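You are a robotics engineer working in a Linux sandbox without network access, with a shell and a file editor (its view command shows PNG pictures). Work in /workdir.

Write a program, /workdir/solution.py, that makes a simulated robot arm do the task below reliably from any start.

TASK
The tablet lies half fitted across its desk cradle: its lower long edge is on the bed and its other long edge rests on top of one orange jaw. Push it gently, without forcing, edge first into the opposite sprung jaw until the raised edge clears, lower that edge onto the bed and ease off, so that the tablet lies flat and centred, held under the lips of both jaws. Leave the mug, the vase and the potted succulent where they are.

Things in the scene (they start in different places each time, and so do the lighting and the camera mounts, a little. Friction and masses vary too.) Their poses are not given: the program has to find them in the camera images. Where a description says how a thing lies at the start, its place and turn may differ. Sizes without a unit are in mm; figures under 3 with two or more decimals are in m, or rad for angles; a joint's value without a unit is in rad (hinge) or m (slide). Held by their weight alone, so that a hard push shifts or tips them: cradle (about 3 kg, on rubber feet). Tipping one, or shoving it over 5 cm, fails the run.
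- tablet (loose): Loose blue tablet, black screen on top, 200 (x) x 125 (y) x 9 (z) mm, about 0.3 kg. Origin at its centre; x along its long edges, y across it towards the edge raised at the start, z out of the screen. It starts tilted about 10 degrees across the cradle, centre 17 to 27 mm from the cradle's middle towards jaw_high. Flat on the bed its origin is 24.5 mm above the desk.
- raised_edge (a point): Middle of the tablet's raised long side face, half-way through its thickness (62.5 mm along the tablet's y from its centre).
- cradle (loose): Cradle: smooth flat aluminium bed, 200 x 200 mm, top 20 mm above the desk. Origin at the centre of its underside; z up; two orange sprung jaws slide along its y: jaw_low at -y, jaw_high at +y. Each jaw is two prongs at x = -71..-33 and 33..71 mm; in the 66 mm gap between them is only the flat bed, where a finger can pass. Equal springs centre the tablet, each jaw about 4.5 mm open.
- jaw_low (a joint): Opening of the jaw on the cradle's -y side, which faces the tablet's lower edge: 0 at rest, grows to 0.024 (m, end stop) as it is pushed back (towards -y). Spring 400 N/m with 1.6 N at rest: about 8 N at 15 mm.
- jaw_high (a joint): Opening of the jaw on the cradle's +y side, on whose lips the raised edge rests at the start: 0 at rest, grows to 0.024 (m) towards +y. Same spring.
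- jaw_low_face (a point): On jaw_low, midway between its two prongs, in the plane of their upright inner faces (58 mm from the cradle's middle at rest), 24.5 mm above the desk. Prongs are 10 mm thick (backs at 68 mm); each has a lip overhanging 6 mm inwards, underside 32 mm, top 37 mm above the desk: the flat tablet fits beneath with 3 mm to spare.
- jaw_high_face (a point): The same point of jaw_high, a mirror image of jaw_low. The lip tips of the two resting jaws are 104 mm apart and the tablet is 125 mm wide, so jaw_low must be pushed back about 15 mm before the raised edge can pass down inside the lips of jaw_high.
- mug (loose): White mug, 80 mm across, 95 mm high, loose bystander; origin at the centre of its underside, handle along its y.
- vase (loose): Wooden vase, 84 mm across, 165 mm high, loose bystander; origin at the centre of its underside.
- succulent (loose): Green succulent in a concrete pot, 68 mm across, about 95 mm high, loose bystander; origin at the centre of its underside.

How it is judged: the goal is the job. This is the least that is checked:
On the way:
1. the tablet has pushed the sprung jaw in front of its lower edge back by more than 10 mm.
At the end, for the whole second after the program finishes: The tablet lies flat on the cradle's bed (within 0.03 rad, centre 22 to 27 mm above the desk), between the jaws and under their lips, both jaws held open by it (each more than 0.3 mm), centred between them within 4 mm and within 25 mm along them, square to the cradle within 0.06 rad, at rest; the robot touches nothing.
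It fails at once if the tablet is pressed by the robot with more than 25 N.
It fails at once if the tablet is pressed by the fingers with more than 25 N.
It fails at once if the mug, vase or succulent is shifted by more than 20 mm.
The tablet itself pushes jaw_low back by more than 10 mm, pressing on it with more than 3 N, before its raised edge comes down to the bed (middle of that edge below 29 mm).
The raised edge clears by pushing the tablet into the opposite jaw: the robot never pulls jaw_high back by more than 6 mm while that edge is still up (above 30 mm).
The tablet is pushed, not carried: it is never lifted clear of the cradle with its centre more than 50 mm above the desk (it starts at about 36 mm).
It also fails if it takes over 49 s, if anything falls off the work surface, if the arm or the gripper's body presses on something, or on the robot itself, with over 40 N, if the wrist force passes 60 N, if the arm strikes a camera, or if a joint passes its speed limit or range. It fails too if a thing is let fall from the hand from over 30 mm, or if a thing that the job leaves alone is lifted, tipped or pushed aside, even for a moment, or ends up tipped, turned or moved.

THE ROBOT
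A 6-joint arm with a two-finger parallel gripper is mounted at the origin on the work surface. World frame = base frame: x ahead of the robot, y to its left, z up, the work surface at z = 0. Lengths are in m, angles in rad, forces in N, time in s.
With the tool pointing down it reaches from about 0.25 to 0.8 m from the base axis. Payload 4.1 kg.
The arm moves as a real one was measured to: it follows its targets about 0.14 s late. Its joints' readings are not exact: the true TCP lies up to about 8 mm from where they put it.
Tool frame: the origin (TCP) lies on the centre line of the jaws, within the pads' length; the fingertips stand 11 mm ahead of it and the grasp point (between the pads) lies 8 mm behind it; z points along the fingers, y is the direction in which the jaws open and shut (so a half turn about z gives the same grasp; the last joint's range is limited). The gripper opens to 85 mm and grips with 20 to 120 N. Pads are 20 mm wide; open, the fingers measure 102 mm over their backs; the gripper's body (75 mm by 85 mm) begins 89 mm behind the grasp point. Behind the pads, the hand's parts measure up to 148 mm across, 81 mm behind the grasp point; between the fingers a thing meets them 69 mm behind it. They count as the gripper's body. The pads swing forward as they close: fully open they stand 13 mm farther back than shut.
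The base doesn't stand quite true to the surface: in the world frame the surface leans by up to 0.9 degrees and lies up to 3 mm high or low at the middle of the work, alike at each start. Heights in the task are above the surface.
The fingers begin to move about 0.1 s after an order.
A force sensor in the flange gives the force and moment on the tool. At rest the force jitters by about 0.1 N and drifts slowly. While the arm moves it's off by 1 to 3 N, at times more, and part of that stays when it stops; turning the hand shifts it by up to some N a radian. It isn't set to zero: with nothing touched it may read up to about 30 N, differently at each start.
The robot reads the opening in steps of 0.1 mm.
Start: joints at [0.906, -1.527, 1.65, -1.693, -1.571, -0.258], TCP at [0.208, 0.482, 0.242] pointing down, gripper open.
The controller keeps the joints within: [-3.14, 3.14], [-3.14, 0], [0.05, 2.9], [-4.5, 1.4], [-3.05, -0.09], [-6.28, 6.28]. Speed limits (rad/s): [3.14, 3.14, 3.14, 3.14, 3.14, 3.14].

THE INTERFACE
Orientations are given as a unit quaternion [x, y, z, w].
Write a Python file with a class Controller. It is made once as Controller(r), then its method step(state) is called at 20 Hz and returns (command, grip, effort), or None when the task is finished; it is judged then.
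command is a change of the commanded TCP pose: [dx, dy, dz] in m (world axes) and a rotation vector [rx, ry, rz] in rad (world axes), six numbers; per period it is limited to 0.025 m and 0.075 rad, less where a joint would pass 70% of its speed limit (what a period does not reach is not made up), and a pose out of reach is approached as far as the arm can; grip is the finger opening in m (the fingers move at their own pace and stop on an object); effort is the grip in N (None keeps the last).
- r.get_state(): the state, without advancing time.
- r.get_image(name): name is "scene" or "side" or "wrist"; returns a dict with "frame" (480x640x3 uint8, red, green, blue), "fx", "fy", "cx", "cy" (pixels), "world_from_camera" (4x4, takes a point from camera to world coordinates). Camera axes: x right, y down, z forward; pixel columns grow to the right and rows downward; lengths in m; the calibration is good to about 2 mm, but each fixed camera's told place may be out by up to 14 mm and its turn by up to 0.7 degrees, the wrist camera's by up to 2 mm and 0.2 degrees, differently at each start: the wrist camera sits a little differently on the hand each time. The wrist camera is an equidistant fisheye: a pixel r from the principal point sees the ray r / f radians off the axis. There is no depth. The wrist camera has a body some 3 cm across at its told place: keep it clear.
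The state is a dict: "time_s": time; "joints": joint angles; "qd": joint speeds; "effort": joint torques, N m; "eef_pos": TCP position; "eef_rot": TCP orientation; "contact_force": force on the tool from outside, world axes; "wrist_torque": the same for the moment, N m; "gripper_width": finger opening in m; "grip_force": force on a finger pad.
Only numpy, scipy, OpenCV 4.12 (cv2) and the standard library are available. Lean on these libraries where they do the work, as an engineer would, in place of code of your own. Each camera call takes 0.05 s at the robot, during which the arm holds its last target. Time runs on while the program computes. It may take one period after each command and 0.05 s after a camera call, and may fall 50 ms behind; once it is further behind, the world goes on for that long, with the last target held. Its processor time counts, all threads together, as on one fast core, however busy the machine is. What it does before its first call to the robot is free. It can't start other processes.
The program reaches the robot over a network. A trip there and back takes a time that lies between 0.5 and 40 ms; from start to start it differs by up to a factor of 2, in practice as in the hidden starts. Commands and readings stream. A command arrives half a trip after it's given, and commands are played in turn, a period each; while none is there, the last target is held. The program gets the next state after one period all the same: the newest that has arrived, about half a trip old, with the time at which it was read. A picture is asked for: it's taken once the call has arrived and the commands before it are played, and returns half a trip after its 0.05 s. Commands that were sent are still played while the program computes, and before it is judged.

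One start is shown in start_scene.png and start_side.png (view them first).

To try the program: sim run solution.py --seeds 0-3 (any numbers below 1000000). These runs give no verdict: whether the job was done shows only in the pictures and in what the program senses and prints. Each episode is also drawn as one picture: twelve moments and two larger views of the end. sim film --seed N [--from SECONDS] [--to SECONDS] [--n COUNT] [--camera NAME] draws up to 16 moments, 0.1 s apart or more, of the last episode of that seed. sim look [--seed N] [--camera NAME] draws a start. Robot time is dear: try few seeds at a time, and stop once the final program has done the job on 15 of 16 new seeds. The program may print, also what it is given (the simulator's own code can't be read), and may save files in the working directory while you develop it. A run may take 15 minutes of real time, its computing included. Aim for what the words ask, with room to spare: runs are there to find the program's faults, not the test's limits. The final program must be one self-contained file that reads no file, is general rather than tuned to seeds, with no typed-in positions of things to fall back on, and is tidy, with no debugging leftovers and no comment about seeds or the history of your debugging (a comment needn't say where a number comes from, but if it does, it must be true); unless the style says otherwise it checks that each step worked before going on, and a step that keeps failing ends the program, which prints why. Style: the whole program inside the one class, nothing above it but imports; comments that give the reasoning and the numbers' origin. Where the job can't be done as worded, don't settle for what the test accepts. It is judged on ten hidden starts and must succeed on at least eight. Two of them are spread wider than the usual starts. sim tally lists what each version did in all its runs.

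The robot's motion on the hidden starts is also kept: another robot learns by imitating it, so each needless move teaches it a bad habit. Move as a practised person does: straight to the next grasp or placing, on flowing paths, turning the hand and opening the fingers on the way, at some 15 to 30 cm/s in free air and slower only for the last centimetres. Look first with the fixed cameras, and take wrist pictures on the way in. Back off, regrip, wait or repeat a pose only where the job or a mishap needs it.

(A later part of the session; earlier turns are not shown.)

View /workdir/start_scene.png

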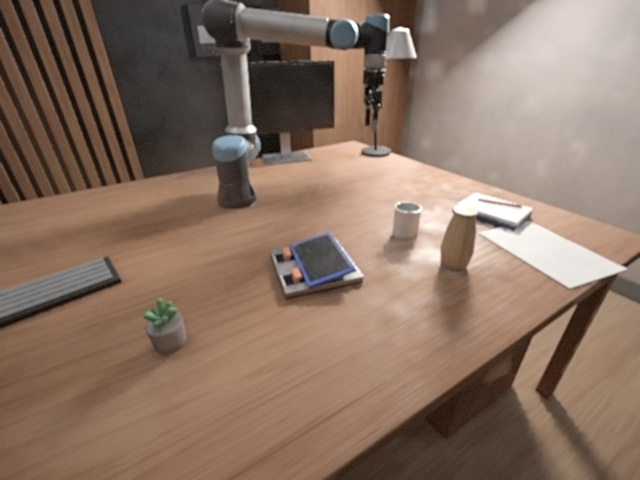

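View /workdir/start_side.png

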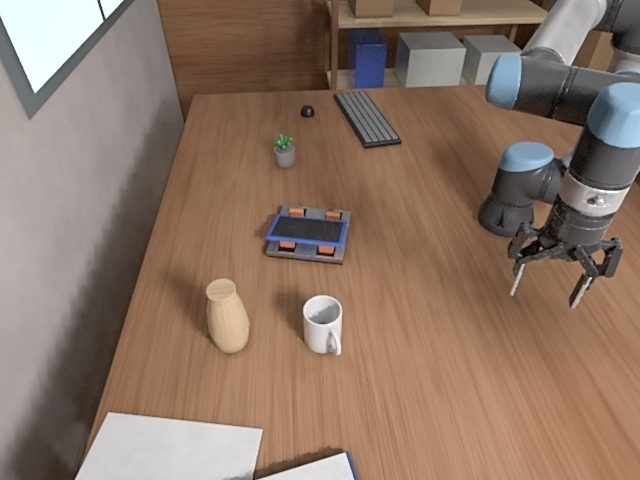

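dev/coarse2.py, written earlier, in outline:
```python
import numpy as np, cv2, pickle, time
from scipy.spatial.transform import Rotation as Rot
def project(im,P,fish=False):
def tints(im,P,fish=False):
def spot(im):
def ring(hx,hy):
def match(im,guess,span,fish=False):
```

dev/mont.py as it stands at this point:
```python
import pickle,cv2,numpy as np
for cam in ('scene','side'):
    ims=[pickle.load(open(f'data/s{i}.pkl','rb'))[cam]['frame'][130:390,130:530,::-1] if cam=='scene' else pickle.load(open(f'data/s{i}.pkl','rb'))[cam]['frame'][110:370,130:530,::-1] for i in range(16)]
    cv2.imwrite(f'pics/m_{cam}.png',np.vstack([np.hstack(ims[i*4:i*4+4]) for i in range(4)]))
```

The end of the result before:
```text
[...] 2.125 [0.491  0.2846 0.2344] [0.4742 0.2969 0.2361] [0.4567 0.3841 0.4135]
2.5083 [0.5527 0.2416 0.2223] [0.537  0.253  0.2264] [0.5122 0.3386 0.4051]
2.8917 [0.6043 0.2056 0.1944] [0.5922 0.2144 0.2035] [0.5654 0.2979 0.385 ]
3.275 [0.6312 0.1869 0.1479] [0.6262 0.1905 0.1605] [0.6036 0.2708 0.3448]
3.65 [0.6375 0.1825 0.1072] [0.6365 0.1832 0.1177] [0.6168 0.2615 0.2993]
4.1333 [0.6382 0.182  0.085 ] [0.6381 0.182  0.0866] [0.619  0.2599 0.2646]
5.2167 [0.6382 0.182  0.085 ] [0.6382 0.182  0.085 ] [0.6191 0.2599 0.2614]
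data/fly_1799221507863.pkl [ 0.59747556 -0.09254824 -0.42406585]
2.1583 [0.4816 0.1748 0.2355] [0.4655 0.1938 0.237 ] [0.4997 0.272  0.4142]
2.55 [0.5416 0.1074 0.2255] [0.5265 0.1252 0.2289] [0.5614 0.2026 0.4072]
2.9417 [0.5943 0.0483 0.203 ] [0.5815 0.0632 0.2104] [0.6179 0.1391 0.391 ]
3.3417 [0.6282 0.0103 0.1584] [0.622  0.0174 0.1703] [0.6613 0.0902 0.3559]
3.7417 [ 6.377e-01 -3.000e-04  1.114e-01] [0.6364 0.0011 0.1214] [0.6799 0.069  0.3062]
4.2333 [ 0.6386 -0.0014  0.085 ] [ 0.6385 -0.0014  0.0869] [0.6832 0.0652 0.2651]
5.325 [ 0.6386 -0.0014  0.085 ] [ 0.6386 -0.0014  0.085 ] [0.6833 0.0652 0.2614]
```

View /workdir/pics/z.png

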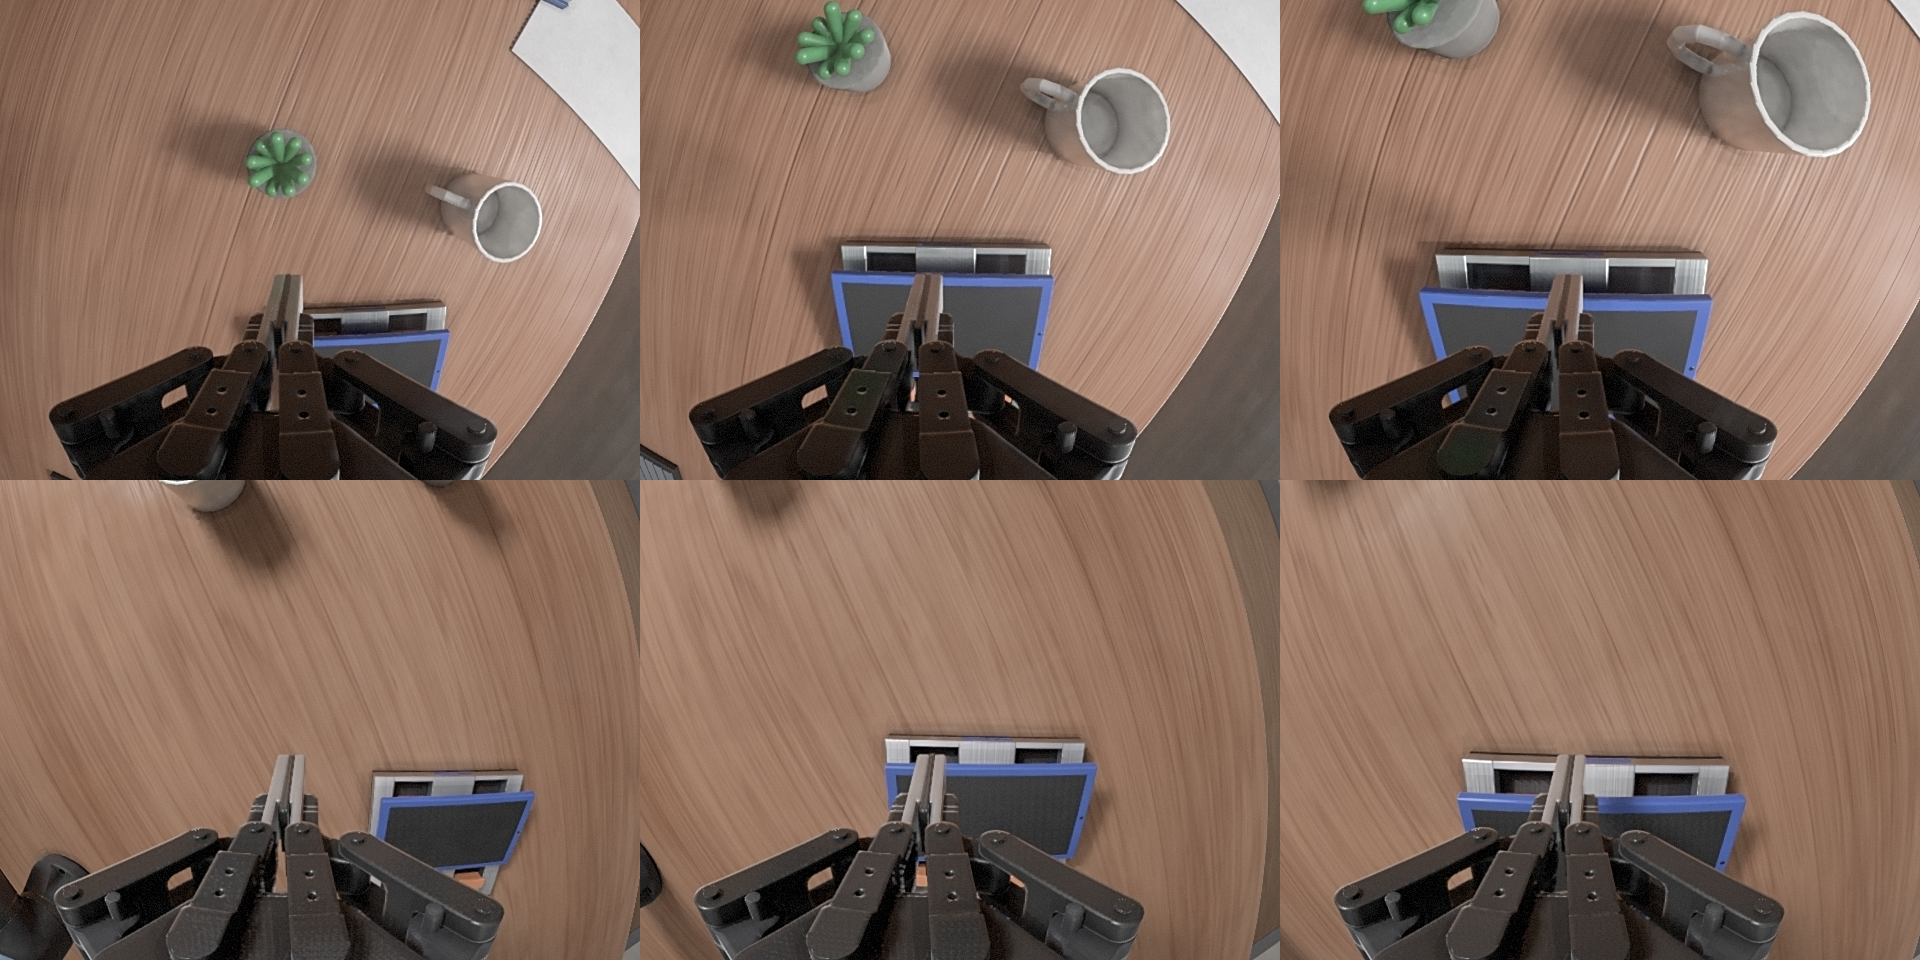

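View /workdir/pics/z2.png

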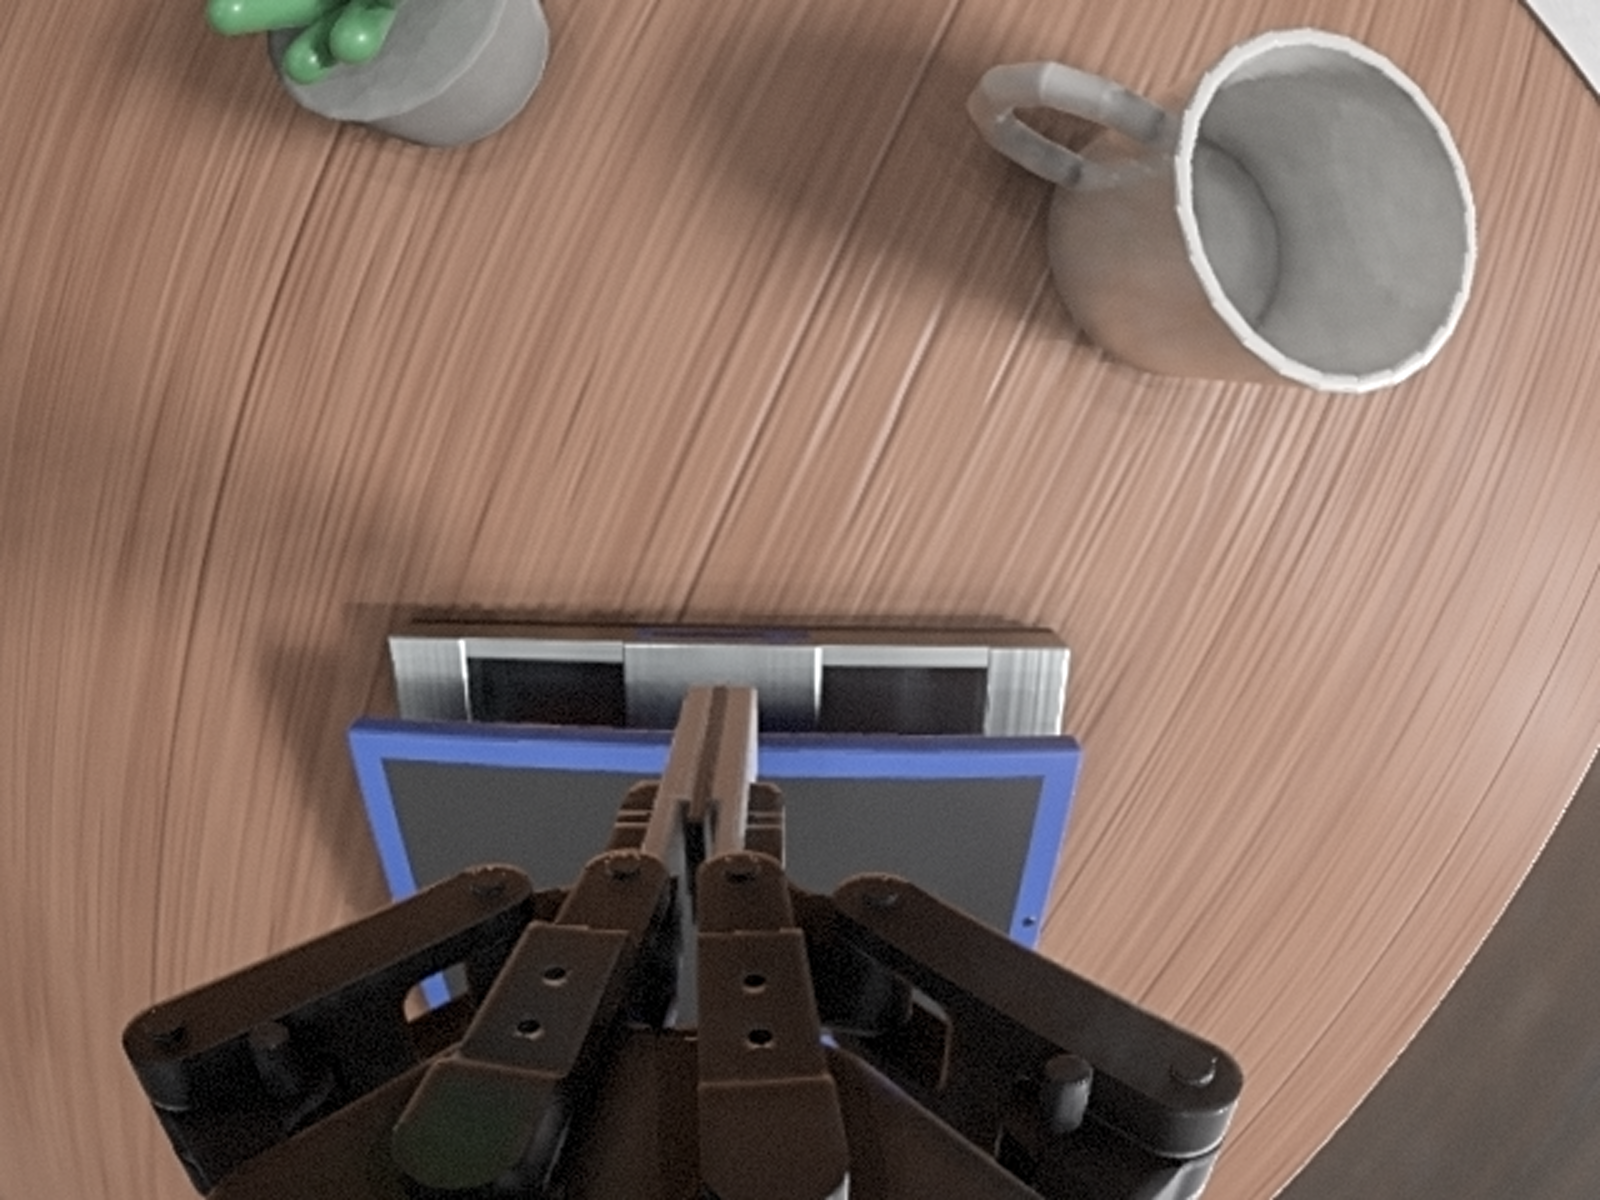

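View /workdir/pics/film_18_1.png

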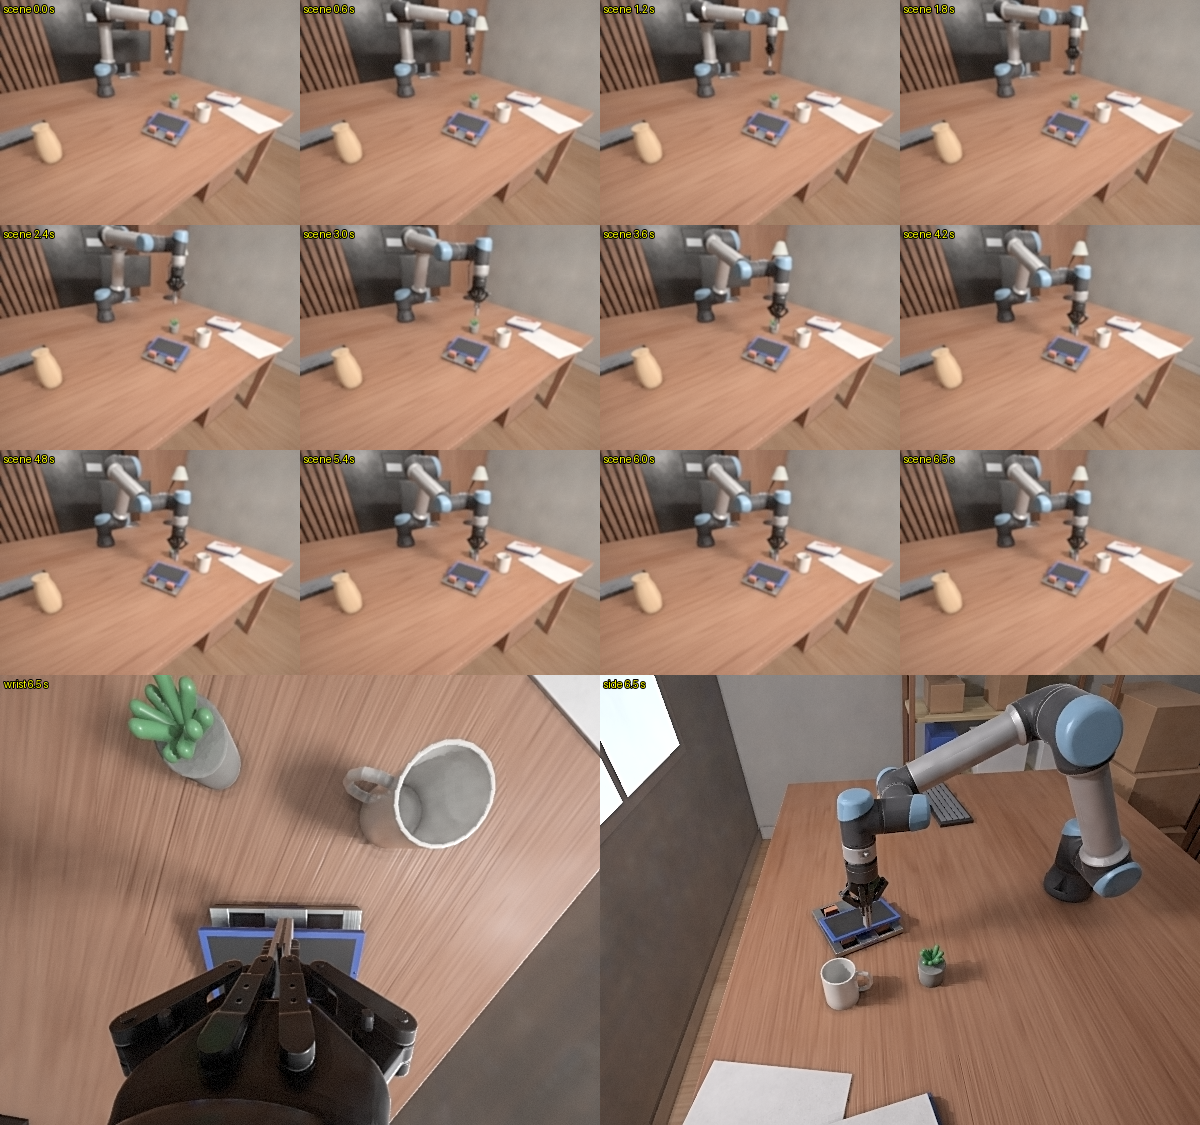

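```bash
cd /workdir; cat > dev/fit0.py <<'E'
import sys; sys.path.insert(0,'dev')
from coarse2 import *
from scipy.optimize import least_squares
from scipy.ndimage import gaussian_filter1d
import glob
np.set_printoptions(precision=2,suppress=True,linewidth=200)
HAND=np.array([(268,268),(310,268),(322,310),(322,340),(365,342),(505,415),(505,480),(40,480),(40,405),(195,340),(240,335),(240,310),(262,305)])
free=np.ones((480,640),np.uint8); cv2.fillPoly(free,[HAND],0)
def seg(a,b,out,n):
    t=np.linspace(.05,.95,n)[:,None]; return np.array(a)*(1-t)+np.array(b)*t, np.tile(out,(n,1))
def model(sx,sy):
    S=[seg((-.1,.0625,-.0045),(.1,.0625,-.0045),(0,1,0),40),seg((-.1,-.0625,.0045),(.1,-.0625,.0045),(0,-1,0),40)]
    for s in (1,-1):
        S+= [seg((s*.1,-.0625,.0045),(s*.1,.0625,.0045),(s,0,0),30),seg((s*sx,-sy,.0045),(s*sx,sy,.0045),(-s,0,0),30),seg((-sx,s*sy,.0045),(sx,s*sy,.0045),(0,-s,0),40)]
    return np.concatenate([s[0] for s in S]),np.concatenate([s[1] for s in S]).astype(float)
def world(p,P): return Rot.from_euler('ZXY',p[3:6]).apply(P)+p[:3]
def measure(im,p,w):
    P,O=model(*p[6:8]); uv=project(im,world(p,P),1); tn=project(im,world(p,P+1e-4*np.cross(O,[0,0,1])),1)-uv
    n=np.c_[tn[:,1],-tn[:,0]]; n/=np.linalg.norm(n,axis=1)[:,None]
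    n*=np.sign(((project(im,world(p,P+1e-4*O),1)-uv)*n).sum(1))[:,None]
    t=np.arange(-w-2,w+2.01,.5); S=(uv[:,None]+t[:,None]*n[:,None]).astype(np.float32)
    f=cv2.remap(im['frame'].astype(np.float32),S,None,cv2.INTER_LINEAR); ch=f[...,2]-(f[...,0]+f[...,1])/2
    g=-gaussian_filter1d(ch,1.5,axis=1,order=1); k=g[:,4:-4].argmax(1)+4; i=np.arange(len(k))
    a,b,c=g[i,k-1],g[i,k],g[i,k+1]; d=t[k]+.5*np.clip((a-c)/(2*(a-2*b+c)-1e-9),-1,1)
    ok=cv2.remap(free,S,None,cv2.INTER_NEAREST).all(1)&(b>3)
    return uv+d[:,None]*n,n,ok
def fit(ims,p,fix=False):
    p0=p.copy()
    for w in (7,3,3):
        M=[measure(im,p,w) for im in ims]
        def res(q):
            P=world(q,model(*q[6:8])[0])
            return np.concatenate([((project(im,P,1)-u)*n).sum(1)[ok] for im,(u,n,ok) in zip(ims,M)]+[(q[4:]-p0[4:])/([.01,.01,1e-5,1e-5] if fix else [.1,.1,.01,.01])])
        s=least_squares(res,p,loss='soft_l1',f_scale=.4,x_scale=1e-3); p=s.x
    return p,np.median(abs(s.fun)),len(s.fun)
if __name__=='__main__':
  out=[]
  for f in sorted(glob.glob('data/fly_*')):
    d=pickle.load(open(f,'rb'))
    for im in d['pics'][2:]:
        sc,c=match(im,d['c'],np.array([.035,.035,.1]),True)
        p=np.r_[c[0]-.022*np.sin(c[2]),c[1]+.022*np.cos(c[2]),.036,c[2],.183,0,.092,.055]
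        p,e,n=fit([im],p); print(round(sc,2),p*1000,round(e,2),n,world(p,[0,.0625,0])*1000)
    pa,e,n=fit(d['pics'][2:],p); print('all',pa*1000,e,n)
    for im in d['pics'][2:]:
        p,e,n=fit([im],pa,True); print(' fix',p*1000,round(e,2),n,world(p,[0,.0625,0])*1000)
    X,Y=np.meshgrid(np.arange(-.12,.12,.0002),np.arange(.125,.045,-.0002))
    R=Rot.from_euler('z',p[3]); z=p[2]-.016
    P=R.apply(np.c_[X.ravel(),Y.ravel()-.022,0*X.ravel()])+[p[0],p[1],z]
    out.append(cv2.remap(im['frame'],project(im,P,1).reshape(*X.shape,2).astype(np.float32),None,cv2.INTER_CUBIC)[...,::-1])
  cv2.imwrite('pics/z.png',np.vstack(out))
E
python3 dev/fit0.py
```

View /workdir/pics/z.png

```text
0.75 [663.87  98.07  28.76 387.87 174.51  -4.6   90.3   59.11] 0.07 101 [640.59 155.05  39.61]
0.44 [520.09  -4.15 -79.83 375.08 183.24   0.49  91.97  54.36] 0.09 40 [497.57  53.03 -68.44]
0.47 [662.69 100.13  28.61 388.34 176.49  -4.97  90.46  58.37] 0.09 133 [639.39 157.08  39.58]
0.41 [662.88  99.71  28.63 388.92 176.63  -4.88  90.64  59.21] 0.07 112 [639.55 156.64  39.61]
0.38 [662.9   99.45  28.64 388.07 175.53  -5.24  90.64  59.5 ] 0.1 111 [639.61 156.41  39.55]
all [662.9   99.71  28.73 387.98 175.43  -5.16  90.49  58.91] 0.20519539436087927 582
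 fix [663.85  98.05  28.56 388.56 174.72  -5.29  90.49  58.91] 0.08 102 [640.53 155.01  39.43]
 fix [663.14  99.53  28.25 389.85 182.75  -4.07  90.49  58.91] 0.14 141 [639.79 156.37  39.61]
 fix [662.75  99.94  28.5  388.47 179.92  -5.78  90.49  58.91] 0.1 133 [639.46 156.85  39.68]
 fix [662.84  99.81  28.92 388.36 172.5   -4.53  90.49  58.91] 0.15 113 [639.53 156.79  39.64]
 fix [662.85  99.64  29.   387.4  169.14  -4.54  90.49  58.91] 0.17 111 [639.57 156.68  39.52]
0.66 [ 620.54 -111.19   16.48 -463.01  132.53   46.71   89.52   54.15] 0.08 157 [648.21 -55.76  24.73]
0.73 [ 614.27  -99.45   29.69 -433.65  179.57    1.53   90.37   55.13] 0.07 127 [640.11 -43.64  40.85]
0.55 [ 614.08  -98.77   29.04 -432.07  183.75   -4.78   90.5    55.09] 0.07 121 [639.81 -42.97  40.46]
0.5 [ 614.04  -98.61   29.43 -432.1   180.38   -3.26   90.65   55.21] 0.08 96 [639.79 -42.77  40.65]
0.47 [ 614.05  -98.58   29.41 -432.29  181.81   -3.68   90.7    55.28] 0.08 93 [639.8  -42.76  40.71]
all [ 614.02  -99.08   29.29 -428.68  176.88   -7.98   90.6    55.08] 0.3439539171276963 574
 fix [ 615.21 -102.08   26.36 -429.64  186.43   -8.66   90.6    55.08] 0.11 156 [640.79 -46.24  37.94]
 fix [ 614.15  -99.57   29.13 -431.59  180.34   -3.56   90.6    55.08] 0.1 127 [639.87 -43.72  40.34]
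 fix [ 613.99  -98.91   29.   -431.98  179.74   -5.39   90.6    55.08] 0.09 121 [639.73 -43.06  40.17]
 fix [ 613.99  -98.57   29.56 -430.58  177.32   -5.65   90.6    55.08] 0.09 95 [639.67 -42.67  40.58]
 fix [ 614.04  -98.55   29.62 -431.29  177.15   -5.22   90.6    55.08] 0.1 92 [639.76 -42.66  40.63]
```

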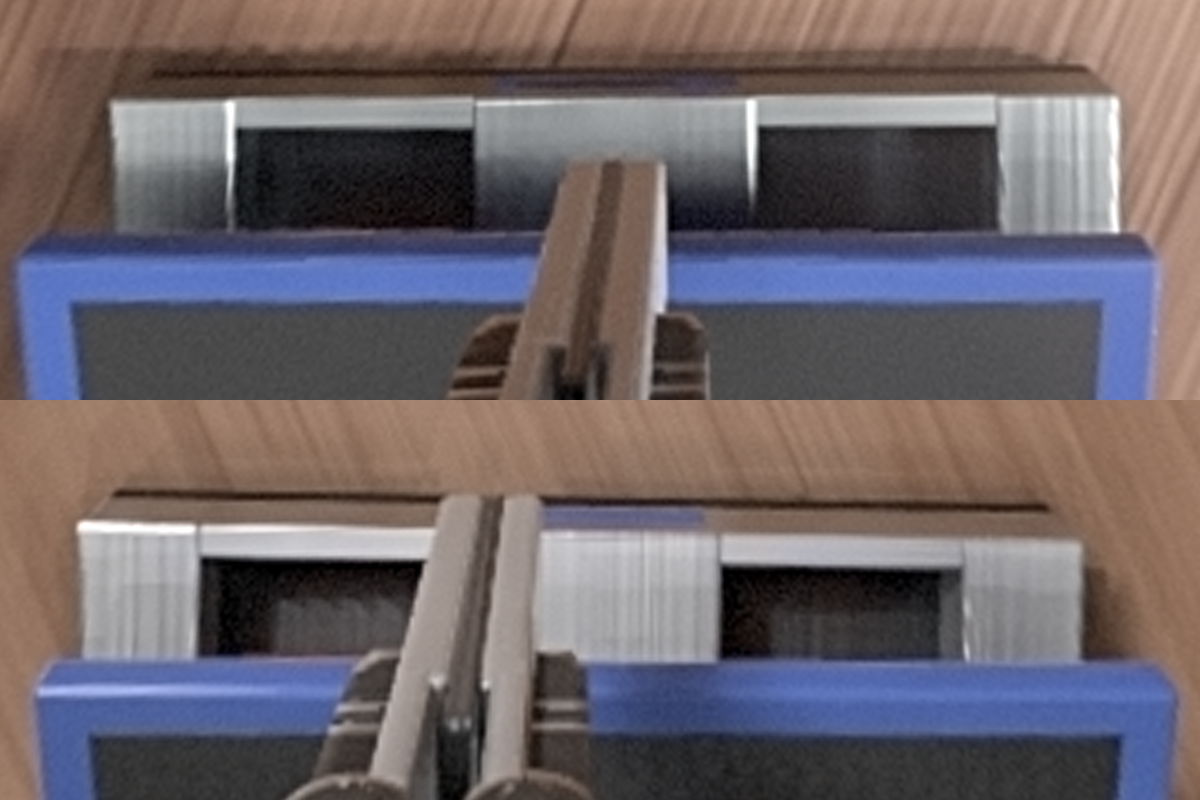

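```bash
cd /workdir; cat > solution.py <<'E'
import cv2
import numpy as np
from scipy.interpolate import BSpline
from scipy.ndimage import gaussian_filter1d
from scipy.optimize import least_squares
from scipy.spatial.transform import Rotation


class Controller:
    """Seats the tablet in its cradle with one stroke of the shut fingertips.

    The fixed cameras find the cradle to a centimetre or two. Wrist pictures on
    the way in refine that to a millimetre; the camera rides on the hand, so the
    arm's own error of up to 8 mm cancels. The fingertips then push the raised
    edge past the lips of jaw_high, take it down to the bed (the spring's 9 N
    presses it on to them, so friction carries it) and ease off.

    Places are given in the cradle's frame unless called "world". The estimate q
    holds the cradle's world x, y, z, yaw, roll and pitch; the x and y of the
    middle of the tablet's lower edge on the bed, its yaw and its tilt; and the
    opening of jaw_high.
    """

    PERIOD = 0.05
    TABLET_Y, TILT, JAW = 7, 9, 10  # indices into q

    # Sizes from the task's description.
    HALF = np.array([0.100, 0.0625, 0.0045])  # the tablet's half sizes
    BED_Z, BED_HALF = 0.020, 0.100
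    LIP_Y, FACE_Y, BACK_Y = 0.052, 0.058, 0.068
    LIP_UNDER, LIP_TOP = 0.032, 0.037
    PRONG_X = (0.033, 0.071)
    START_Y = 0.022  # the tablet's centre starts 17 to 27 mm off the middle
    # From the TCP to the fingertips' leading edge: half a pad's width towards
    # jaw_low and 11 mm down. Pushing with the pads' sides loads the fingers in
    # their stiff direction.
    TIP = np.array([0.0, -0.010, -0.011])
    # The hand points down with its x along the cradle's y, so that the camera
    # follows behind the fingers and sees the raised edge and jaw_high.
    HAND = Rotation.from_matrix([[0, 1, 0], [1, 0, 0], [0, 0, -1]])

    # Measured in wrist pictures: the screen's half sizes, the black slots in
    # which the prongs slide, and the shut hand's outline in pixels, with margin.
    SCREEN = (0.0905, 0.055)
    SLOT_X, SLOT_END = (0.028, 0.076), 0.094
    HAND_OUTLINE = [(268, 268), (310, 268), (322, 310), (322, 340), (365, 342), (505, 415),
                    (505, 480), (40, 480), (40, 405), (195, 340), (240, 335), (240, 310), (262, 305)]

    # The edge clears with jaw_low 15 mm open and the end stop is at 24 mm. Going
    # 4 mm past the lips opens it 19 mm (9 N), which leaves room either way for
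    # the 2 mm by which the wrist camera may sit off.
    CLEARANCE, LEAST_CLEARANCE = 0.004, 0.002
    # The tips meet the 9 mm side face half-way up. Sent down to 3 mm above the
    # bed they land the tablet and slide 1.5 mm on it, without touching the bed.
    LOWEST_TIP = 0.003
    FORCE_LIMIT = 17.0  # between the push's 9 N plus sensor error and the allowed 25 N
    FAST, NEAR, SLOW = 0.30, 0.12, 0.035  # m/s: free air, last centimetres, in contact
    ACCELERATION = 0.6
    TRIES = 3

    class Mishap(Exception):
        """A step did not work; the message says why."""

    def __init__(self, r):
        self.robot = r
        self.edges = self.edge_model()
        self.unmasked = np.ones((480, 640), np.uint8)
        cv2.fillPoly(self.unmasked, [np.array(self.HAND_OUTLINE)], 0)
        self.job = self.run()

    def step(self, state):
        self.state = state
        command = next(self.job, None)
        return None if command is None else (command, 0.0, 20.0)

    # ------------------------------------------------------------------ the job

    def run(self):
        self.target = np.array(self.state["eef_pos"])
        self.turn = Rotation.from_quat(self.state["eef_rot"])
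        self.speed = 0.0
        try:
            self.find_cradle()
            for _ in range(self.TRIES):
                yield from self.approach()
                try:
                    yield from self.push()
                    yield from self.lower()
                except self.Mishap as mishap:
                    print("Backing off:", mishap)
                yield from self.release()
                fault = self.inspect()
                if fault is None:
                    print("The tablet lies flat and centred under the lips.")
                    return
                print("Not seated:", fault)
            raise self.Mishap(f"the tablet is still not seated after {self.TRIES} tries")
        except self.Mishap as mishap:
            print("Stopped:", mishap)

    def approach(self):
        """Sweep over the bystanders, come down behind the raised edge and curve in towards it."""
        edge = self.raised_edge()
        here = self.tip()
        corner = edge + [0, 0.014, 0]
        above = np.r_[corner[:2], here[2]]
        route = [(corner + [0, 0, 0.015], self.NEAR / 2), (corner, self.SLOW),
                 (edge + [0, 0.006, 0], self.SLOW)]
        if here[2] - edge[2] > 0.1:
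            # The tips start 65 mm above the vase's top, and keep above it until
            # they are within some 2 cm of the place where they come down.
            route = [(0.3 * above + 0.7 * here, self.FAST), (above, self.FAST)] + route
        # One picture from where the whole tablet shows, one from close by.
        yield from self.glide(route, stop=False, look_heights=[0.135, 0.050])

    def push(self):
        """Push the tablet into jaw_low until a picture shows its edge clear of the lips."""
        self.force_zero = np.array(self.state["contact_force"])
        edge = self.raised_edge()
        # Sliding over the lips, the edge sinks almost in a straight line to their level.
        goal = np.array([edge[0], self.LIP_Y - self.CLEARANCE, min(edge[2], self.LIP_TOP + self.HALF[2])])
        route = [(edge, self.SLOW), (goal, self.SLOW)]
        for _ in range(self.TRIES):
            yield from self.glide(route, guarded=True)
            yield from self.settle()
            if not self.locate([self.with_edge_at(goal[1], goal[2])]):
                raise self.Mishap("the tablet did not follow the fingers")
            clearance = self.LIP_Y - self.raised_edge()[1]
            if clearance > self.LEAST_CLEARANCE:
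                return
            route = [(self.tip() - [0, self.CLEARANCE - clearance, 0], self.SLOW / 2)]
        raise self.Mishap("the raised edge does not clear the lips")

    def lower(self):
        """Take the edge down to the bed, slowing for the landing."""
        x, y, _ = self.tip()
        z = self.BED_Z + self.LOWEST_TIP
        yield from self.glide([([x, y, z + 0.006], self.SLOW), ([x, y, z], self.SLOW / 3)], guarded=True)

    def release(self):
        """Ease off until the springs have centred the tablet, then curve up and away."""
        x, y, z = self.tip()
        free = max(y, self.HALF[1] + 0.002)  # centred, the tablet's edge is at its half width
        yield from self.glide([([x, free, z], self.SLOW), ([x, free + 0.008, z], self.SLOW),
                               ([x, free + 0.010, z + 0.015], self.NEAR),
                               ([x, free + 0.010, 0.100], self.FAST)])
        yield from self.settle()

    def inspect(self):
        """Look at the result; return what is wrong with it, or None."""
        seated = self.with_edge_at(self.HALF[1], self.BED_Z + self.HALF[2])
        seated[self.JAW] = self.HALF[1] - self.FACE_Y
        # Failing that, the edge is still on the lips, anywhere along its way.
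        guesses = [seated] + [self.with_edge_at(y, self.LIP_TOP + 0.006) for y in (0.055, 0.070, 0.085)]
        if not self.locate(guesses):
            raise self.Mishap("the tablet can't be made out in the wrist picture")
        x, y, yaw, tilt, jaw = self.q[6:]
        # Lying on the lips or caught on their tips, it would tilt by over 0.025 rad.
        if abs(tilt) > 0.02:
            return f"it tilts by {tilt:.3f} rad"
        if abs(y + self.HALF[1]) > 0.003 or abs(x) > 0.024 or abs(yaw) > 0.04:
            return f"it is off centre by {x:.4f}, {y + self.HALF[1]:.4f} m and turned by {yaw:.3f} rad"
        if jaw < 0.0015:
            return "jaw_high is not held open"
        return None

    # ------------------------------------------------------------------- motion

    def glide(self, route, stop=True, guarded=False, look_heights=()):
        """Move the fingertips along a route of (place, speed), squaring the hand to the cradle.

        At each of look_heights above the raised edge a wrist picture renews the
        estimate, and the rest of the path drifts over to follow it.
        """
        places = [self.target] + [self.to_world(np.asarray(p) - self.TIP) for p, _ in route]
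        path = self.timed_path(places, [route[0][1]] + [v for _, v in route], stop)
        planned_edge = self.to_world(self.raised_edge())
        heights = list(look_heights)
        shift, drift = np.zeros(3), np.zeros(3)
        for k, point in enumerate(path):
            if heights and self.tip()[2] - self.raised_edge()[2] < heights[0]:
                heights.pop(0)
                if not self.locate_from_above() and not heights:
                    yield from self.look_again()
            # Two first-order filters in series: no jump in speed, settled in 0.5 s.
            drift += 0.4 * (self.to_world(self.raised_edge()) - planned_edge - drift)
            shift += 0.4 * (drift - shift)
            # The turn is spread over the first half of the way.
            rest = (Rotation.from_euler("z", self.q[3]) * self.HAND * self.turn.inv()).as_rotvec()
            turn = rest * min(1, (k + 1) / 8) / max(len(path) / 2 - k, 4)
            turn *= min(1, 0.06 / (np.linalg.norm(turn) + 1e-12))
            yield self.command(point + shift - self.target, turn)
            if guarded:
                self.check_force()

    def timed_path(self, places, speeds, stop):
        """One world point per period along a spline that rounds the corners between places."""
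        degree = min(2, len(places) - 1)
        knots = np.r_[np.zeros(degree), np.linspace(0, 1, len(places) - degree + 1), np.ones(degree)]
        curve = BSpline(knots, np.c_[places, speeds], degree)(np.linspace(0, 1, 400))
        s = np.r_[0, np.cumsum(np.linalg.norm(np.diff(curve[:, :3], axis=0), axis=1))]
        v2 = curve[:, 3] ** 2
        v2[0] = self.speed ** 2
        v2[-1] *= not stop
        # Hold the acceleration, forwards and then backwards: v^2 changes by at most 2 a s.
        gain = 2 * self.ACCELERATION * s
        v2 = np.minimum.accumulate(v2 - gain) + gain
        v2 = np.minimum.accumulate((v2 + gain)[::-1])[::-1] - gain
        v = np.sqrt(np.maximum(v2, 1e-8))
        t = np.r_[0, np.cumsum(2 * np.diff(s) / (v[1:] + v[:-1]))]
        ticks = np.linspace(0, t[-1], max(1, round(t[-1] / self.PERIOD)) + 1)[1:]
        return np.column_stack([np.interp(ticks, t, axis) for axis in curve[:, :3].T])

    def command(self, move, turn):
        self.target = self.target + move
        self.turn = Rotation.from_rotvec(turn) * self.turn
        self.speed = np.linalg.norm(move) / self.PERIOD
        return np.r_[move, turn]

    def settle(self):
        """Let the arm, which runs 0.14 s late, all but catch up before a picture."""
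        for _ in range(4):
            if np.linalg.norm(self.state["eef_pos"] - self.target) > 0.002:
                yield self.command(np.zeros(3), np.zeros(3))

    def check_force(self):
        force = np.linalg.norm(self.state["contact_force"] - self.force_zero)
        if force > self.FORCE_LIMIT:
            self.speed = 0.0
            raise self.Mishap(f"the fingers met {force:.0f} N")

    def look_again(self):
        """Never go on to touch the tablet without a good picture of it."""
        for _ in range(self.TRIES):
            yield from self.settle()
            if self.locate_from_above():
                return
        raise self.Mishap("the tablet and cradle can't be made out in the wrist picture")

    # ----------------------------------------------------------------- geometry

    def frames(self, q):
        """World (rotation matrix, origin) of the cradle, the tablet and jaw_high."""
        cradle, tablet = Rotation.from_euler("ZXY", [q[3:6], [q[8], q[9], 0]]).as_matrix()
        centre = np.r_[q[6:8], self.BED_Z] + tablet @ [0, self.HALF[1], self.HALF[2]]
        return [(cradle, q[:3]), (cradle @ tablet, q[:3] + cradle @ centre),
                (cradle, q[:3] + cradle[:, 1] * q[self.JAW])]

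    def to_world(self, place):
        rotation, origin = self.frames(self.q)[0]
        return origin + rotation @ place

    def to_cradle(self, world):
        rotation, origin = self.frames(self.q)[0]
        return (world - origin) @ rotation

    def tip(self):
        """Where the fingertips' leading edge has been sent."""
        return self.to_cradle(self.target) + self.TIP

    def raised_edge(self):
        """Where to push: mid-face, but with the 17 mm of fingers well clear of the prongs."""
        rotation, origin = self.frames(self.q)[1]
        edge = self.to_cradle(origin + rotation[:, 1] * self.HALF[1])
        edge[0] = np.clip(edge[0], -0.018, 0.018)
        return edge

    def resting_tilt(self, lower_y):
        return np.arctan2(self.LIP_TOP - self.BED_Z, self.LIP_Y - lower_y)

    def with_edge_at(self, y, z):
        """The estimate, with the tablet squared and the middle of its raised edge moved to y, z."""
        width, q = 2 * self.HALF[1], self.q.copy()
        tilt = np.arcsin((z - self.BED_Z - self.HALF[2]) / width)
        q[self.TABLET_Y:] = y - width * np.cos(tilt) + self.HALF[2] * np.sin(tilt), 0, tilt, 0
        return q

    # ------------------------------------------------------------ coarse vision

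    def picture(self, name):
        return dict(self.robot.get_image(name), fisheye=name == "wrist")

    @staticmethod
    def pixels(picture, world):
        pose = picture["world_from_camera"]
        x, y, z = np.moveaxis((world - pose[:3, 3]) @ pose[:3, :3], -1, 0)
        if picture["fisheye"]:
            radius = np.hypot(x, y) + 1e-12
            scale = np.arctan2(radius, z) / radius
        else:
            scale = 1 / np.maximum(z, 1e-3)
        return np.stack([picture["fx"] * x * scale + picture["cx"],
                         picture["fy"] * y * scale + picture["cy"]], -1).astype(np.float32)

    def tints(self, picture, world):
        """How blue and how orange a 2-D array of world points looks, 0 to 1, whatever the brightness."""
        colours = cv2.remap(picture["frame"], self.pixels(picture, world), None, cv2.INTER_LINEAR)
        r, g, b = cv2.split(colours.astype(np.float32))
        return np.clip(5 * (b - np.maximum(r, g)) / (b + 20), 0, 1), np.clip((r - b) / (r + 20), 0, 1)

    def find_cradle(self):
        """First estimate, from the two fixed cameras."""
        for _ in range(self.TRIES):
            pictures = [self.picture("scene"), self.picture("side")]
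            x, y, yaw = self.find_blue_frame(pictures)
            lower_y = self.START_Y - self.HALF[1]
            ways = []
            for a in (yaw, yaw - np.pi):  # either long edge may be the raised one
                guess = np.array([x + self.START_Y * np.sin(a), y - self.START_Y * np.cos(a), 0, a, 0, 0,
                                  0, lower_y, 0, self.resting_tilt(lower_y), 0])
                ways.append([self.match(picture, guess, 0.2) for picture in pictures])
            scores, estimates = zip(*max(ways, key=lambda way: way[0][0] + way[1][0]))
            # A clear view scores near 1; one that is largely blocked counts for little.
            if max(scores) > 0.5:
                self.q = np.average(estimates, axis=0, weights=np.maximum(scores, 0) ** 2)
                return
        raise self.Mishap("the fixed cameras show no tablet on a cradle")

    def find_blue_frame(self, pictures):
        """World x, y and yaw of the best tablet-sized blue frame in a plan view of the arm's reach."""
        cell = 0.005
        xs, ys = np.arange(0.15, 0.95, cell), np.arange(-0.55, 0.55, cell)
        plan = np.stack(np.broadcast_arrays(xs, ys[:, None], self.LIP_TOP), -1)
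        blue = sum(self.tints(picture, plan)[0] for picture in pictures)
        u, v = np.meshgrid(*[np.arange(-28, 29) * cell] * 2)
        found = []
        for yaw in np.radians(np.arange(0, 180, 10)):
            c, s = np.cos(yaw), np.sin(yaw)
            outside = np.maximum(abs(c * u + s * v) - self.HALF[0], abs(c * v - s * u) - self.HALF[1])
            rim = np.exp(-((outside + 0.004) / 0.012) ** 2)  # as wide as the cameras' error
            rest = (outside < -0.03) | ((outside > 0.02) & (outside < 0.035))
            response = cv2.filter2D(blue, -1, rim / rim.sum() - rest / rest.sum(), borderType=cv2.BORDER_CONSTANT)
            _, score, _, (i, j) = cv2.minMaxLoc(response)
            found.append((score, xs[i], ys[j], yaw))
        return max(found)[1:]

    def match(self, picture, q, yaw_span):
        """Slide and turn the estimate until its rim is blue and its jaw_low orange; return score, q."""
        (cradle, origin), (tablet, centre), _ = self.frames(q)
        t, one = np.linspace(-1, 1, 8, endpoint=False), np.ones(8)
        square = np.c_[np.r_[t, one, -t, -one], np.r_[-one, t, one, -t], np.ones(32)]
        # Rings on the screen, on the rim and outside the tablet.
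        points = [centre + square * (self.HALF + [grow, grow, 0]) @ tablet.T for grow in (-0.019, -0.004, 0.012)]
        # The tops of jaw_low's prongs and the gap between them; the hand hides these from the wrist.
        points += [origin + np.array([[x, -self.FACE_Y, self.LIP_TOP] for x in xs]) @ cradle.T
                   for xs in ((-0.062, -0.052, -0.042, 0.042, 0.052, 0.062), (-0.012, 0, 0.012))]
        cuts = np.cumsum([len(group) for group in points])[:-1]
        x, y, z = (np.concatenate(points) - origin).T
        grid = np.stack(np.meshgrid(*[np.linspace(-1, 1, n) for n in (11, 11, 7)]), -1).reshape(-1, 3)
        best, span = np.zeros(3), np.array([0.035, 0.035, yaw_span])
        for trials in (grid * span, grid * span / 4):
            dx, dy, a = (best + trials).T[:, :, None]
            c, s = np.cos(a), np.sin(a)
            world = origin + np.stack(np.broadcast_arrays(dx + c * x - s * y, dy + s * x + c * y, z), -1)
            blue, orange = ([part.mean(1) for part in np.split(tint, cuts, 1)] for tint in self.tints(picture, world))
            score = blue[1] - (blue[0] + blue[2]) / 2 + (0 if picture["fisheye"] else orange[3] - orange[4])
            best = best + trials[score.argmax()]
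        q = q.copy()
        q[[0, 1, 3]] += best
        return score.max(), q

    # -------------------------------------------------------------- fine vision

    def edge_model(self):
        """Points on the edges that the wrist camera can see.

        Each has its body (as in frames), its place on it, the level direction
        across the edge, and the mix of red, green and blue that falls that way.
        The tablet's raised side is left out: the bed mirrors its blue.
        """
        blue, grey_on_wood, grey_on_black, orange = (-0.5, -0.5, 1), (-1, 0, 1), (-1, 0, 2), (1, 0, -1)
        (hx, hy, hz), (sx, sy), (slot_in, slot_out) = self.HALF, self.SCREEN, self.SLOT_X
        bed, (prong_in, prong_out) = self.BED_HALF, self.PRONG_X
        lines = [  # the +x half: body, from, to, height, across, colour mix
            (0, (slot_in, self.SLOT_END), (slot_out, self.SLOT_END), self.BED_Z, (0, -1), grey_on_black),
            (0, (slot_in, 0.078), (slot_in, self.SLOT_END), self.BED_Z, (1, 0), grey_on_black),
            (0, (slot_out, 0.078), (slot_out, self.SLOT_END), self.BED_Z, (-1, 0), grey_on_black),
            (0, (bed, 0.060), (bed, bed), self.BED_Z, (1, 0), grey_on_wood),
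            (0, (slot_in, bed), (bed, bed), self.BED_Z, (0, 1), grey_on_wood),
            (1, (hx, -hy), (hx, hy), hz, (1, 0), blue),
            (1, (sx, -sy), (sx, sy), hz, (-1, 0), blue),
            (1, (0, sy), (sx, sy), hz, (0, -1), blue),
            (1, (0, -sy), (sx, -sy), hz, (0, 1), blue),
            (2, (prong_in, self.LIP_Y), (prong_out, self.LIP_Y), self.LIP_TOP, (0, -1), orange)]
        rows = [(body, np.r_[point, z] * [side, 1, 1], np.r_[across, 0] * [side, 1, 1], mix)
                for body, start, end, z, across, mix in lines for side in (1, -1)
                for point in np.linspace(start, end, int(np.hypot(*np.subtract(end, start)) / 0.004) + 2)[1:-1]]
        return [np.array(column) for column in zip(*rows)]

    def hidden(self, camera, world, frames):
        """Which of the world points, a row per model edge point, the tablet or jaw_high hides."""
        (inner, outer), bodies = self.PRONG_X, self.edges[0]
        boxes = [(1, -self.HALF, self.HALF)] + [
            (2, np.array([x0, self.LIP_Y, self.LIP_UNDER]), np.array([x1, self.BACK_Y, self.LIP_TOP]))
            for x0, x1 in ((inner, outer), (-outer, -inner))]
        margin = np.array([0.0015, 0.0015, 0])  # for the picture's blur
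        hidden = np.zeros(world.shape[:2], bool)
        for body, low, high in boxes:
            rotation, origin = frames[body]
            eye = (camera - origin) @ rotation
            rays = np.moveaxis((world - camera) @ rotation, -1, 0) + 1e-12
            a, b = ((bound - eye)[:, None, None] / rays for bound in (low - margin, high + margin))
            enter, leave = np.minimum(a, b).max(0), np.maximum(a, b).min(0)
            hidden |= (enter < leave) & (enter < 0.995) & (bodies != body)[:, None]
        return hidden

    def find_edges(self, picture, q, reach):
        """Search across each model edge, up to reach either way.

        Returns the world places where the colour steps, and which of them are sound.
        """
        bodies, places, across, mixes = self.edges
        frames = self.frames(q)
        rotations, origins = (np.array(part)[bodies] for part in zip(*frames))
        places = origins + np.einsum("nij,nj->ni", rotations, places)
        across = np.einsum("nij,nj->ni", rotations, across)
        pitch = 0.0005  # a little under a pixel
        offsets = np.arange(-reach, reach + pitch / 2, pitch)
        world = places[:, None] + offsets[:, None] * across[:, None]
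        uv = self.pixels(picture, world)
        colours = cv2.remap(picture["frame"], uv, None, cv2.INTER_LINEAR)
        fall = -gaussian_filter1d(np.einsum("nkc,nc->nk", colours, mixes), 1.2, axis=1, order=1)
        visible = cv2.remap(self.unmasked, uv, None, cv2.INTER_NEAREST).astype(bool)
        visible &= ~self.hidden(picture["world_from_camera"][:3, 3], world, frames)
        rows = np.arange(len(places))
        peak = (fall * visible)[:, 1:-1].argmax(1) + 1
        a, b, c = (fall[rows, peak + k] for k in (-1, 0, 1))
        sound = visible[rows, peak] & visible[:, len(offsets) // 2] & (b > 4) & (b >= np.maximum(a, c))
        offset = offsets[peak] + pitch * (c - a) / (2 * np.maximum(2 * b - a - c, 1e-6))  # a parabola's top
        return places + offset[:, None] * across, sound

    def edge_errors(self, q, camera, found, sound):
        """Per body, how far (m) the rays through the found places pass from their model edges."""
        bodies, places, across, _ = self.edges
        errors = []
        for body, (rotation, origin) in enumerate(self.frames(q)):
            use = sound & (bodies == body)
            eye, rays = (camera - origin) @ rotation, (found[use] - camera) @ rotation
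            hits = eye + rays * ((places[use, 2] - eye[2]) / rays[:, 2])[:, None]
            errors.append(((hits - places[use]) * across[use]).sum(1))
        return errors

    def fit(self, picture, guess, spread, reaches, resting):
        """Fit q to the edges, within about spread of the guess; return matches per body, and q."""
        camera = picture["world_from_camera"][:3, 3]
        noise = 0.0003  # half a pixel

        def residuals(change, found, sound):
            q = guess + change * spread
            # With the far half behind the hand, the lips say more of the tilt than the picture does.
            on_lips = resting * (q[self.TILT] - self.resting_tilt(q[self.TABLET_Y])) / 0.002
            return np.r_[np.concatenate(self.edge_errors(q, camera, found, sound)) / noise, change, on_lips]

        change = np.zeros(len(guess))
        for reach in reaches:
            seen = self.find_edges(picture, guess + change * spread, reach)
            change = least_squares(residuals, change, args=seen, loss="soft_l1", max_nfev=8, ftol=1e-3).x
        q = guess + change * spread
        return np.array([(abs(errors) < 2 * noise).sum() for errors in self.edge_errors(q, camera, *seen)]), q

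    def accept(self, matches, q):
        """Take a fit on if it explains a good part of the cradle's and of the tablet's edges."""
        good = matches[0] >= 25 and matches[1] >= 35
        if good:
            self.q = q
        return good

    def locate_from_above(self):
        """Renew the estimate on the way in, when it may be centimetres out."""
        picture = self.picture("wrist")
        _, guess = self.match(picture, self.q, 0.1)
        spread = np.array([0.02, 0.02, 0.01, 0.05, 0.008, 0.008, 0.02, 0.01, 0.05, 0.05, 0.0002])
        resting = self.raised_edge()[2] > self.LIP_TOP + self.HALF[2]
        return self.accept(*self.fit(picture, guess, spread, (0.018, 0.005, 0.003), resting))

    def locate(self, guesses):
        """Renew the estimate once the cradle is well known, from the first guess that fits."""
        picture = self.picture("wrist")
        spread = np.array([0.002, 0.002, 0.001, 0.005, 0.002, 0.002, 0.005, 0.005, 0.02, 0.05, 0.003])
        return any(self.accept(*self.fit(picture, guess, spread, (0.008, 0.004, 0.003), False))
                   for guess in guesses)
E
cat > dev/off.py <<'E'
import sys; sys.path.insert(0,'.')
import numpy as np,pickle,glob,time,cv2
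from solution import Controller
np.set_printoptions(precision=1,suppress=True,linewidth=200)
class R:
    def get_image(s,n): return s.d[n]
r=R(); c=Controller(r)
for i in range(16):
    r.d=pickle.load(open(f'data/s{i}.pkl','rb')); t=time.process_time(); c.find_cradle(); print(c.q[:4]*1000,round(time.process_time()-t,3))
of=c.fit
def fit(*a):
    m,q=of(*a); print(m,end=' '); c.last=a[0]; return m,q
c.fit=fit
for f in sorted(glob.glob('data/fly_*')):
    d=pickle.load(open(f,'rb')); c.q=np.array([*d['c'][:2],0,d['c'][2],0,0,0,-.0405,0,.183,0])
    for im in d['pics'][2:]:
        r.d={'wrist':im}; t=time.process_time(); ok=c.locate_from_above(); print(ok,c.q*1000,c.to_world(c.raised_edge())*1000,round(time.process_time()-t,3))
    found,sound=c.find_edges(c.last,c.q,.003); e=np.full(len(sound),np.nan)
    for b,x in enumerate(c.edge_errors(c.q,im['world_from_camera'][:3,3],found,sound)): e[sound&(c.edges[0]==b)]=x
    key=np.c_[c.edges[0],(c.edges[1]*c.edges[2]).sum(1).round(4),c.edges[2][:,:2]]
    for k in np.unique(key,axis=0):
        m=(key==k).all(1); print(k*[1,1000,1,1],m.sum(),(m&sound).sum(),np.round(np.median(e[m&sound])*1000,2) if (m&sound).any() else '')
E
OMP_NUM_THREADS=1 python3 dev/off.py
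```

```text
[675.   98.4   0.  399.1] 0.074
[ 596.3  -94.7    0.  -426.3] 0.069
[ 511.4   46.5    0.  -399.1] 0.069
[ 634.   108.1    0.  -207.9] 0.068
[613.1 -66.8   0.   57.2] 0.068
[ 598.6  -29.     0.  -365.7] 0.069
[ 633.6  -47.4    0.  -138.6] 0.069
[687.9  44.3   0.  249.1] 0.069
[ 566.4  148.3    0.  -235.6] 0.069
[473.8   9.    0.  224.8] 0.075
[ 612.1 -120.     0.  -287.2] 0.067
[ 555.3 -105.2    0.  -432.4] 0.066
[ 438.1  151.5    0.  -265.7] 0.072
[ 649.2  148.7    0.  -237.5] 0.069
[ 642.2 -167.     0.   324.6] 0.067
[ 646.2   89.9    0.  -432.4] 0.071
[31 82  0] True [673.8  84.4  -6.5 393.7  -0.1  -4.6  -4.  -40.1  -5.2 181.9   0. ] [639.  158.8  40.5] 0.053
[ 49 113   0] True [673.1  85.2  -6.7 393.6   1.2  -6.1  -3.7 -40.2  -4.7 179.9   0. ] [638.4 159.6  40.1] 0.045
[ 73 105   0] True [672.5  86.   -6.3 393.6   1.   -6.1  -3.7 -40.5  -4.4 177.    0. ] [638.  160.2  40.2] 0.045
[84 89  0] True [672.2  86.6  -5.7 392.8   3.   -2.5  -3.7 -40.8  -4.7 173.1   0. ] [638.1 160.6  40.5] 0.048
[84 87  0] True [672.1  86.7  -5.8 392.6   4.1  -2.6  -3.6 -40.8  -4.4 173.3   0. ] [638.  160.6  40.5] 0.048
[  0. -94.   0.  -1.] 24 24 0.12
[  0. -76.  -1.   0.] 4 4 0.03
[  0. -76.   1.   0.] 4 4 0.2
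[ 0. 28. -1.  0.] 4 4 -0.02
[ 0. 28.  1.  0.] 4 4 -0.02
[  0. 100.  -1.   0.] 10 2 0.77
[  0. 100.   0.   1.] 36 36 0.13
[  0. 100.   1.   0.] 10 7 -0.02
[  1.  -90.5  -1.    0. ] 27 12 0.01
[  1.  -90.5   1.    0. ] 27 11 -0.14
[  1. -55.   0.  -1.] 44 33 -0.03
[  1. -55.   0.   1.] 44 0 
[  1. 100.  -1.   0.] 31 15 -0.12
[  1. 100.   1.   0.] 31 16 -0.06
[  2. -52.   0.  -1.] 18 0 
[40 91  0] True [ 599.7 -119.7   -4.9 -445.5  -10.6   -3.9    4.9  -36.4   12.2  189.8    0. ] [639.7 -43.5  42.2] 0.053
[43 97  0] True [ 599.3 -118.5   -5.3 -448.7   -3.7    4.4    5.7  -37.    13.   177.7    0. ] [640.2 -43.5  40.9] 0.044
[66 91  0] True [ 599.4 -117.4   -6.  -448.6    5.6   -0.7    6.   -37.4   13.6  173.2    0. ] [640.  -43.   40.4] 0.043
[77 68  0] True [ 599.8 -116.8   -5.5 -446.5    7.6   -3.6    5.8  -37.7   13.4  171.2    0. ] [639.9 -42.5  40.8] 0.043
[77 66  0] True [ 599.8 -116.7   -5.5 -446.3    7.7   -3.9    5.9  -37.8   13.4  170.9    0. ] [639.9 -42.4  40.9] 0.042
[  0. -94.   0.  -1.] 24 22 0.2
[  0. -76.  -1.   0.] 4 4 0.05
[  0. -76.   1.   0.] 4 4 0.06
[ 0. 28. -1.  0.] 4 0 
[ 0. 28.  1.  0.] 4 4 -0.2
[  0. 100.  -1.   0.] 10 7 0.05
[  0. 100.   0.   1.] 36 34 0.1
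[  0. 100.   1.   0.] 10 3 0.3
[  1.  -90.5  -1.    0. ] 27 12 -0.14
[  1.  -90.5   1.    0. ] 27 2 0.04
[  1. -55.   0.  -1.] 44 30 -0.02
[  1. -55.   0.   1.] 44 0 
[  1. 100.  -1.   0.] 31 6 -0.1
[  1. 100.   1.   0.] 31 16 -0.13
[  2. -52.   0.  -1.] 18 0
```

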